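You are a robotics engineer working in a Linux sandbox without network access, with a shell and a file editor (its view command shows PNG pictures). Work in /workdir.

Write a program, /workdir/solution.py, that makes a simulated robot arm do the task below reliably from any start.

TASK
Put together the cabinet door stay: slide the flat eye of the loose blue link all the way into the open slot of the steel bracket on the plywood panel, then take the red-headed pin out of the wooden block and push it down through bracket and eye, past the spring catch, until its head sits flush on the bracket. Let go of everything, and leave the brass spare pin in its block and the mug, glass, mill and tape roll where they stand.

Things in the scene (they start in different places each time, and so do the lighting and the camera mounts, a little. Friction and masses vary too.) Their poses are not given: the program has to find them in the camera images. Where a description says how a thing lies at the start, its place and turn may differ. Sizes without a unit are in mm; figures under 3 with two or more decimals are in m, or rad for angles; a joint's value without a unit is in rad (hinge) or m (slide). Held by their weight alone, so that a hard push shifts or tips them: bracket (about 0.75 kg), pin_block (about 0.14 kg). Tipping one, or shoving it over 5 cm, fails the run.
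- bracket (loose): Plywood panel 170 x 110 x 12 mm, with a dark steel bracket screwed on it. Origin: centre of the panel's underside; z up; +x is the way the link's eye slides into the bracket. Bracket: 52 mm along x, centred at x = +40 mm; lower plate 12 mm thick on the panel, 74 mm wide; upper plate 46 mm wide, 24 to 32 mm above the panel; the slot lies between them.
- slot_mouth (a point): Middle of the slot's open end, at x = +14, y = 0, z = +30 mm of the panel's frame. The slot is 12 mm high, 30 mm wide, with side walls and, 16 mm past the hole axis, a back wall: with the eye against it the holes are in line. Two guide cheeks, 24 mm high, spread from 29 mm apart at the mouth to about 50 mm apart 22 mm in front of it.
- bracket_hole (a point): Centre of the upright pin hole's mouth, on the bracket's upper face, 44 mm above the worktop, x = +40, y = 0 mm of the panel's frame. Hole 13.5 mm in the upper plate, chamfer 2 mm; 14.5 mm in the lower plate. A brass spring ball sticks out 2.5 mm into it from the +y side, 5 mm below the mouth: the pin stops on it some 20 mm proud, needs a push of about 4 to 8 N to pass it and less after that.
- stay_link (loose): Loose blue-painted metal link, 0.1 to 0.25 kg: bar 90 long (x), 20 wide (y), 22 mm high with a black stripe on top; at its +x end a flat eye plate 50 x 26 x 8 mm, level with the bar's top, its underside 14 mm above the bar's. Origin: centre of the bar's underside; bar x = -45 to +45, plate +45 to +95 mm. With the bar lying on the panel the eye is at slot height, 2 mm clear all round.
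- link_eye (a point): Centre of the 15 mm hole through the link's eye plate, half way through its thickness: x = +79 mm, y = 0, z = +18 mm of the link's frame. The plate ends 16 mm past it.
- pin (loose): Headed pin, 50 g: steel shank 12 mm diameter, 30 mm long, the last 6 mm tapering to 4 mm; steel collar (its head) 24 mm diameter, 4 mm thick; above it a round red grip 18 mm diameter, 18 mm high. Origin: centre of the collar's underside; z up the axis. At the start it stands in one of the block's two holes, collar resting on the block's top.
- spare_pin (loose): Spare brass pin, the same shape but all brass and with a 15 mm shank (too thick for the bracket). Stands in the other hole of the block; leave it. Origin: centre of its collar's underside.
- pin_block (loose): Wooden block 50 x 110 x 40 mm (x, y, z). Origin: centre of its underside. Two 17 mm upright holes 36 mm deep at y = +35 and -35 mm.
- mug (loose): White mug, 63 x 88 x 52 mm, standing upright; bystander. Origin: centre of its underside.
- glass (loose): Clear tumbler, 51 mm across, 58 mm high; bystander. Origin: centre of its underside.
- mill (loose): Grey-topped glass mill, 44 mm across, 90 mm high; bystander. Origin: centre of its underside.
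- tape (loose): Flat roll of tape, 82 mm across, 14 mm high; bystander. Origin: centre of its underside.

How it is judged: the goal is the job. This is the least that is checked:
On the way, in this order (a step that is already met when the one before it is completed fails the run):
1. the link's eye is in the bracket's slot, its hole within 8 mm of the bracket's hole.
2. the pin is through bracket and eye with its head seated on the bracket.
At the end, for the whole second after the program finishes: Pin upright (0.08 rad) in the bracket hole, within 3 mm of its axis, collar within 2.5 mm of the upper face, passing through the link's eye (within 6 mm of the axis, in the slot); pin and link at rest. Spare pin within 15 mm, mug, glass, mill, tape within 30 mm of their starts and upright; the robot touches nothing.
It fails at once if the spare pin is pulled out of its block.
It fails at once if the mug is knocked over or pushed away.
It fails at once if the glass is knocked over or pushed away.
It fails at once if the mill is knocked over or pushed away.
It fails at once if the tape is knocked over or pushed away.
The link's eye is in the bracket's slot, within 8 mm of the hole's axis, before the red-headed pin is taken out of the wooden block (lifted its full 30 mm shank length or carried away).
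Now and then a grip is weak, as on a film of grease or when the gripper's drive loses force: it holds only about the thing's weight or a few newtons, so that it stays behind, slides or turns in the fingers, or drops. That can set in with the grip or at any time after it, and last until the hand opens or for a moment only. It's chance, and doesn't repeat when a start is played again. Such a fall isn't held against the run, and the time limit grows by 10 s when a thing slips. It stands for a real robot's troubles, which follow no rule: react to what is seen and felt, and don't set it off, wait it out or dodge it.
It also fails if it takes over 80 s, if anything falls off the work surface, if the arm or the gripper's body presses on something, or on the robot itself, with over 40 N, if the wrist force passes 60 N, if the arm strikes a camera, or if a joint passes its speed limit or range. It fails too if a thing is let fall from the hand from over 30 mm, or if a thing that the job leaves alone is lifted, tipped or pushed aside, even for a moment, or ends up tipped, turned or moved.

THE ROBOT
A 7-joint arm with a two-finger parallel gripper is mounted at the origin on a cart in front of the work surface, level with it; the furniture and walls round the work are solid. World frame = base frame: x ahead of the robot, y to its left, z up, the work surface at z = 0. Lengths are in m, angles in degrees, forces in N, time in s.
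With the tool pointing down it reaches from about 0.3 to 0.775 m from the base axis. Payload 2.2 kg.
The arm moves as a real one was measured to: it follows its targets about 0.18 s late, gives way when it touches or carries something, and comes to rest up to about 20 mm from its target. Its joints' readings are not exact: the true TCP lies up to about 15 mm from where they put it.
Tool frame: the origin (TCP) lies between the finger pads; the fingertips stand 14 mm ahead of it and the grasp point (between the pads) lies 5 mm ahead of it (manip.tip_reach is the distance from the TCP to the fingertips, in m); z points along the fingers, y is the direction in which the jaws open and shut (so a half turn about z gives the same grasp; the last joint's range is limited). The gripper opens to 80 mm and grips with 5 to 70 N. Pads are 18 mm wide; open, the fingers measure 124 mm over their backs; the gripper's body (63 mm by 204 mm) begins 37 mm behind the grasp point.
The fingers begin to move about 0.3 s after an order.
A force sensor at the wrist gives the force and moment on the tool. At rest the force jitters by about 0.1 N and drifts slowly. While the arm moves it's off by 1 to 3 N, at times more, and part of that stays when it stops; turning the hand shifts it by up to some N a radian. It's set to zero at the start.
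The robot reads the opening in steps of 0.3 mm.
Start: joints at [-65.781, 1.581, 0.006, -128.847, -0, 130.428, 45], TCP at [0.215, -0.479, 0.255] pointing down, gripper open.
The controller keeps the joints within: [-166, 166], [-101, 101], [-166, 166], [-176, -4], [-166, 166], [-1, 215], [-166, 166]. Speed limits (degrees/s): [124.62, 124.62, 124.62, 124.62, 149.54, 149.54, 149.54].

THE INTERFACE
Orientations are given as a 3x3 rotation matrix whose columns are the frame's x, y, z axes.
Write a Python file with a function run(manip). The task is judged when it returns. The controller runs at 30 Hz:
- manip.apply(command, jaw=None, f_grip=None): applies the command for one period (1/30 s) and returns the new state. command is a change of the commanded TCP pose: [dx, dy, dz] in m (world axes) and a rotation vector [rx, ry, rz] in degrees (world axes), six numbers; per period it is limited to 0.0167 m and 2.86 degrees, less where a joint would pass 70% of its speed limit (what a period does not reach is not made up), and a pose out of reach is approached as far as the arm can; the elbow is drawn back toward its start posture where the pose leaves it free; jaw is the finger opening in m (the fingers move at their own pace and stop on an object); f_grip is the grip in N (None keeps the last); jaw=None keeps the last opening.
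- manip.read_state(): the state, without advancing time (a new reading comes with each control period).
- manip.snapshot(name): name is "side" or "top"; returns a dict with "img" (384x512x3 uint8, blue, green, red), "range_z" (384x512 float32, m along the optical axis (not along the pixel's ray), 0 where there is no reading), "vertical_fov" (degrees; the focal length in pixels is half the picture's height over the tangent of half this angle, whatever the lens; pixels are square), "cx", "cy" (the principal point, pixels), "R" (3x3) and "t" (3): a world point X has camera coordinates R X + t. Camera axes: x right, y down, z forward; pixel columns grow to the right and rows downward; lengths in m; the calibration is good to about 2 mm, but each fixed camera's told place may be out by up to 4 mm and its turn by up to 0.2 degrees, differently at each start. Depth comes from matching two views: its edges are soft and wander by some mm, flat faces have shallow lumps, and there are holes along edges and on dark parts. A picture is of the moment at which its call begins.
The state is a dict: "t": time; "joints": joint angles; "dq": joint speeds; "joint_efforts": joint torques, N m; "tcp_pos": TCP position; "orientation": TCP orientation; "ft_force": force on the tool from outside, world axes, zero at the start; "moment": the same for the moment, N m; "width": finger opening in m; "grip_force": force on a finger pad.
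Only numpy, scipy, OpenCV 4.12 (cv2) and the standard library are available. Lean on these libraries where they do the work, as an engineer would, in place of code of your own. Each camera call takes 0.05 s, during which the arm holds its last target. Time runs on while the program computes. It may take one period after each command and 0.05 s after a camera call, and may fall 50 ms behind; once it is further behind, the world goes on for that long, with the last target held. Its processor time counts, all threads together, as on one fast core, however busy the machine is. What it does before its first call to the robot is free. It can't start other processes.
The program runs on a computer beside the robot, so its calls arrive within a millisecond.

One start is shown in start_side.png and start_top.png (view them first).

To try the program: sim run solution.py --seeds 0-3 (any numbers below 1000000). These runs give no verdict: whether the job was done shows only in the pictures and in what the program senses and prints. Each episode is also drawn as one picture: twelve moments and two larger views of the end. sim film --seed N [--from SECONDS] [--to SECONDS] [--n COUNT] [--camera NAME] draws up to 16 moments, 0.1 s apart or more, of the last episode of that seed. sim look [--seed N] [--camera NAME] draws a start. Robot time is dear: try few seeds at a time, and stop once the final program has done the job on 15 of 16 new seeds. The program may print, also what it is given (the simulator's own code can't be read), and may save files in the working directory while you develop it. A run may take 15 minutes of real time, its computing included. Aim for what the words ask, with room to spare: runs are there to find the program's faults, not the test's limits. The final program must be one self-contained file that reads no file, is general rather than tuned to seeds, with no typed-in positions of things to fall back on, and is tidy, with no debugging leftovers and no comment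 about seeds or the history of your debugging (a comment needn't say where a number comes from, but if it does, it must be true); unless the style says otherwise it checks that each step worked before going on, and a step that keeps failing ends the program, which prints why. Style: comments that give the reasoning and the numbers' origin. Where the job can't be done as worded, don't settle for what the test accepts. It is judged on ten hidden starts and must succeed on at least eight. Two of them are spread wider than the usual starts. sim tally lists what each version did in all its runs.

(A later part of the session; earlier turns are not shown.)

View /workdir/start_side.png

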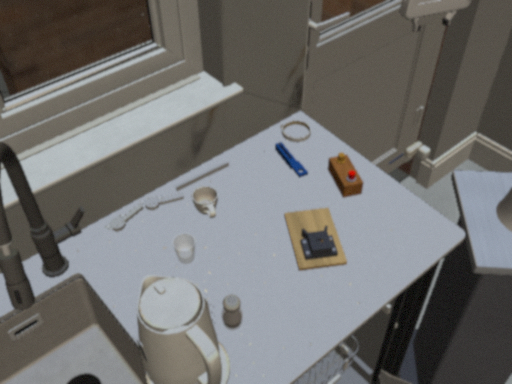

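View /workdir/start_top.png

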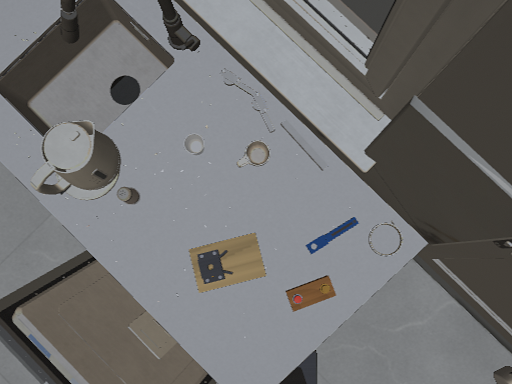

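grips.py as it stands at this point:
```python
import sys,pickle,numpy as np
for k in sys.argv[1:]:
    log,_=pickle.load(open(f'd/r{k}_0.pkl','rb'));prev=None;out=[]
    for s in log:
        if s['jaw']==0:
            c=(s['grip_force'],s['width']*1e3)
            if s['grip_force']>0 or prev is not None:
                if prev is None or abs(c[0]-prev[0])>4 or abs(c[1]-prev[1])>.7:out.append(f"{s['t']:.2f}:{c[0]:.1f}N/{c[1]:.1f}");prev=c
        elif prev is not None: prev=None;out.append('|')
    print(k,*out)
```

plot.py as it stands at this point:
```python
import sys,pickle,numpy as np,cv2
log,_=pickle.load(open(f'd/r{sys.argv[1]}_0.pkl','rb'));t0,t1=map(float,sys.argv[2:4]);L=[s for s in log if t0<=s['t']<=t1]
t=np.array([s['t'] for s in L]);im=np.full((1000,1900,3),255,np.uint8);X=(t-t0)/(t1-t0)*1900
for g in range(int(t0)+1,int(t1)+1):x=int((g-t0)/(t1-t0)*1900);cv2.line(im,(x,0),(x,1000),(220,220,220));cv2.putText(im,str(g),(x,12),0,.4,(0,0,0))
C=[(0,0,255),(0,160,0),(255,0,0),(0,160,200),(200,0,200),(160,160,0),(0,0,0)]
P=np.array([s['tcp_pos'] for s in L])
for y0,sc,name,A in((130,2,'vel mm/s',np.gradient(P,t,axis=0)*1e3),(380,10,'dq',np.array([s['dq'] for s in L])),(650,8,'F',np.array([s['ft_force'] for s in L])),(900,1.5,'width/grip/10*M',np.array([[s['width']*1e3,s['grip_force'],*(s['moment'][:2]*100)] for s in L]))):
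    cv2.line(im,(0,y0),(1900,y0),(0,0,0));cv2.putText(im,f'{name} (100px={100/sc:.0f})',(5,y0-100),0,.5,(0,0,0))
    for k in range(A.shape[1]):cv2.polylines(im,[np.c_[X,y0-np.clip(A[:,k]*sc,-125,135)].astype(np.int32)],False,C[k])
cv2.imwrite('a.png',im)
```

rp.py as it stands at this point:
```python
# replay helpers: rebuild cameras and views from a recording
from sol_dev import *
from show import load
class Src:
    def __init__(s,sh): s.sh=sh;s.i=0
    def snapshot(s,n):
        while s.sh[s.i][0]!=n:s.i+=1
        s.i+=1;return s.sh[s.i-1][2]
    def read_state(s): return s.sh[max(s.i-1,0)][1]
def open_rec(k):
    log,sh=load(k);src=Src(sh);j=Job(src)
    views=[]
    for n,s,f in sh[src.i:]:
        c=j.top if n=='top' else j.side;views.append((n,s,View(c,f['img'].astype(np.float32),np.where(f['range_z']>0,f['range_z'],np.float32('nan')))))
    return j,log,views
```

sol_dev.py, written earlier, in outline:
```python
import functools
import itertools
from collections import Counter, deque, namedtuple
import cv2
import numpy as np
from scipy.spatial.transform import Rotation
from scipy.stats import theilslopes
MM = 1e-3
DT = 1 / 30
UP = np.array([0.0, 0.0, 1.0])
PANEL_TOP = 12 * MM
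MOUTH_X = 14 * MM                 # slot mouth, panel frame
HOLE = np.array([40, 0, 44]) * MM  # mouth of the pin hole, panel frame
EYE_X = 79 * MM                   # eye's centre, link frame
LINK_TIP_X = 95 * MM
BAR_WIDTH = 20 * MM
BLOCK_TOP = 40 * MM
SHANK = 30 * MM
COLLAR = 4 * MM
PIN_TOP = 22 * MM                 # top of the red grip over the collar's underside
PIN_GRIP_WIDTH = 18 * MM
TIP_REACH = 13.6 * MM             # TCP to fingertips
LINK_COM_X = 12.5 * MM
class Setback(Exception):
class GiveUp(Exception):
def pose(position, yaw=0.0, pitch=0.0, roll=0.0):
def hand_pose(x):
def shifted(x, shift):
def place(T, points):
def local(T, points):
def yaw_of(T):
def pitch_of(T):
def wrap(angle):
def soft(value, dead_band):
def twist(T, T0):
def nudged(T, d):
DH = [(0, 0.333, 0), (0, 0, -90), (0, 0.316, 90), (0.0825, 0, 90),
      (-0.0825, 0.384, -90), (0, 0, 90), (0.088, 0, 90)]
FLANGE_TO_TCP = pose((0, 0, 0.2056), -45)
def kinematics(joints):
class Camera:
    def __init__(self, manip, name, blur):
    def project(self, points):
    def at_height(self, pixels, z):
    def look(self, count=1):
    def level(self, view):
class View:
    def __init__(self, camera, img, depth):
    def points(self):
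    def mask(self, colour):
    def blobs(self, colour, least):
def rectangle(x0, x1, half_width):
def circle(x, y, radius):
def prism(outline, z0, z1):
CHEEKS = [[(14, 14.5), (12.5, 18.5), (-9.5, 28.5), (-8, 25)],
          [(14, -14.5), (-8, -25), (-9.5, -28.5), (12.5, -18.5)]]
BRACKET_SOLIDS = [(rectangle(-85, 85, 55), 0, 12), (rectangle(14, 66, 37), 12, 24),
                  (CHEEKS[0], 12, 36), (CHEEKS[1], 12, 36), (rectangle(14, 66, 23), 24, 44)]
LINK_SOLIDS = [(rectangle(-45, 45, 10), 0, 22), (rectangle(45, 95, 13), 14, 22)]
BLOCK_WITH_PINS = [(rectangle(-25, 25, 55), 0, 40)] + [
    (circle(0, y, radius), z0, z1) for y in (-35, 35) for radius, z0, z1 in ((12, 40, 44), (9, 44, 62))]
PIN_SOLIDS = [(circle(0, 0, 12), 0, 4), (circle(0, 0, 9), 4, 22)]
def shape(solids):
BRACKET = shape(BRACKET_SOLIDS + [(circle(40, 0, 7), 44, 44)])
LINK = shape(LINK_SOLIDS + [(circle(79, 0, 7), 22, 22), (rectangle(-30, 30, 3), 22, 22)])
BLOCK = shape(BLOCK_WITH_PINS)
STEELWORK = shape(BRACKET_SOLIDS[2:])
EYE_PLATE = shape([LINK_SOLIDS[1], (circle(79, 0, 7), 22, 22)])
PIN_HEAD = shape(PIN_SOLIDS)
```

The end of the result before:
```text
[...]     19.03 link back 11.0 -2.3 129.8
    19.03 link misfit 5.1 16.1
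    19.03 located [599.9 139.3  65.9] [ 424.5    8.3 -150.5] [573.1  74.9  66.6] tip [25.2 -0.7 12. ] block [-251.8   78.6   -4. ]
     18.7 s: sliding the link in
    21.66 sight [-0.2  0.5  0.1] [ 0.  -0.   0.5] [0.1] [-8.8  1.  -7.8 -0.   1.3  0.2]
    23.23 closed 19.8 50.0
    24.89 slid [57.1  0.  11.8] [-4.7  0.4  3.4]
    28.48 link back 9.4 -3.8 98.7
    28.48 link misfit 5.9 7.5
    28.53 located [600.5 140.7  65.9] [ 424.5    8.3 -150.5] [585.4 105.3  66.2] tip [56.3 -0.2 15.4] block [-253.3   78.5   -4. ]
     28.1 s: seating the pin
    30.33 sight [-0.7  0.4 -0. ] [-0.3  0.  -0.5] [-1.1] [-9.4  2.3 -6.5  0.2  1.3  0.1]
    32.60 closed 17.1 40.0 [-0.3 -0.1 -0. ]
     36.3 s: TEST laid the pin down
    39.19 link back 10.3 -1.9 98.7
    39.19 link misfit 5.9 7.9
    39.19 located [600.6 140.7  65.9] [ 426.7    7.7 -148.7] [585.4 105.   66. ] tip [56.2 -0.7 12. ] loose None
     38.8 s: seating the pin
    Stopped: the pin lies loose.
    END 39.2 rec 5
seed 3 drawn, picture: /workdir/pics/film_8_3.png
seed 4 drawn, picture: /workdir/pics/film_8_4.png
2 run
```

```bash
cd /workdir; python3 grips.py 4 5;  python3 plot.py 4 10 16.5; cat > t14.py <<'E'
from rp import *
import sol_dev as S,sys
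S.DBG=lambda *a:None
G=shape(PIN_SOLIDS[1:])
def off(v,T):
    b,g,r=cv2.split(v.img/v.camera.white);m=np.maximum(r-2*g+b-.05,0)*150
    w=View(v.camera,np.dstack([m]*3),np.full(m.shape,np.nan));return (fit_shape(w,G,T,(4,3,3,3,3),free=(0,2))[0]-T)[:3,3]*1e3
I=[]
for k in range(6):
    j,log,V=open_rec(k);sh=load(k)[1]
    print(k,'block',off(View(j.side,sh[7][2]['img'].astype(np.float32),None),j.pin),end=' ')
    tv=[v for n,s,v in V if n=='top'][-1];sv=[v for n,s,v in V if n=='side'][-1]
    if k<4:
        pa=find_woodwork(tv)[0];p=fit_shape(tv,PIN_HEAD,pose(place(pa,HOLE)),free=(0,1))[0]
        print('seated',off(sv,p),end=' ')
        h=[(s,v) for n,s,v in V if n=='side' and abs(s['width']-.0172)<.001][-1];z=min(s['tcp_pos'][2] for s in log if s['t']>h[0]['t'])
        print('held',off(h[1],nudged(p,np.array([0,0,h[0]['tcp_pos'][2]-z,0,0,0]))))
    else:
        for v in(tv,sv):
            c=np.argwhere(v.mask('red')).mean(0).astype(int);w=np.s_[c[0]-25:c[0]+25,c[1]-25:c[1]+25]
            h=cv2.applyColorMap(np.clip(np.nan_to_num(v.points()[w][...,2])*8000+30,0,255).astype(np.uint8),2);I.append(np.vstack([v.img[w]*1.3,h]))
cv2.imwrite('b.png',cv2.resize(np.clip(np.hstack(I),0,255).astype(np.uint8),None,fx=9,fy=9,interpolation=0))
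E
python3 t14.py
```

View /workdir/a.png

View /workdir/b.png

```text
4 6.92:49.9N/19.8 | 22.13:40.0N/17.1 22.77:15.1N/17.3 22.83:10.5N/17.6 |
5 7.69:0.0N/20.9 7.72:49.8N/19.8 7.89:44.6N/19.8 7.92:36.4N/19.8 8.29:50.0N/19.8 | 13.04:50.0N/19.8 13.24:15.8N/19.8 13.28:6.8N/20.1 | 23.12:50.0N/19.8 | 32.47:0.4N/19.0 32.50:40.0N/17.1 |
0 block [-0.  0. -0.] seated [ 0.3  0.  -0.4] held [ 1.1  0.  -3.4]
1 block [ 0.4  0.  -0.3] seated [ 1.1  0.  -1.1] held [ 0.1  0.  -0.8]
2 block [-0.4  0.  -3. ] seated [-0.1  0.  -0.7] held [-0.5  0.  -3.9]
3 block [-0.8  0.  -4.4] seated [-0.3  0.  -1.9] held [0.1 0.  1.5]
4 block [ 0.1  0.  -2.5] 5 block [-0.3  0.  -1.7]
```

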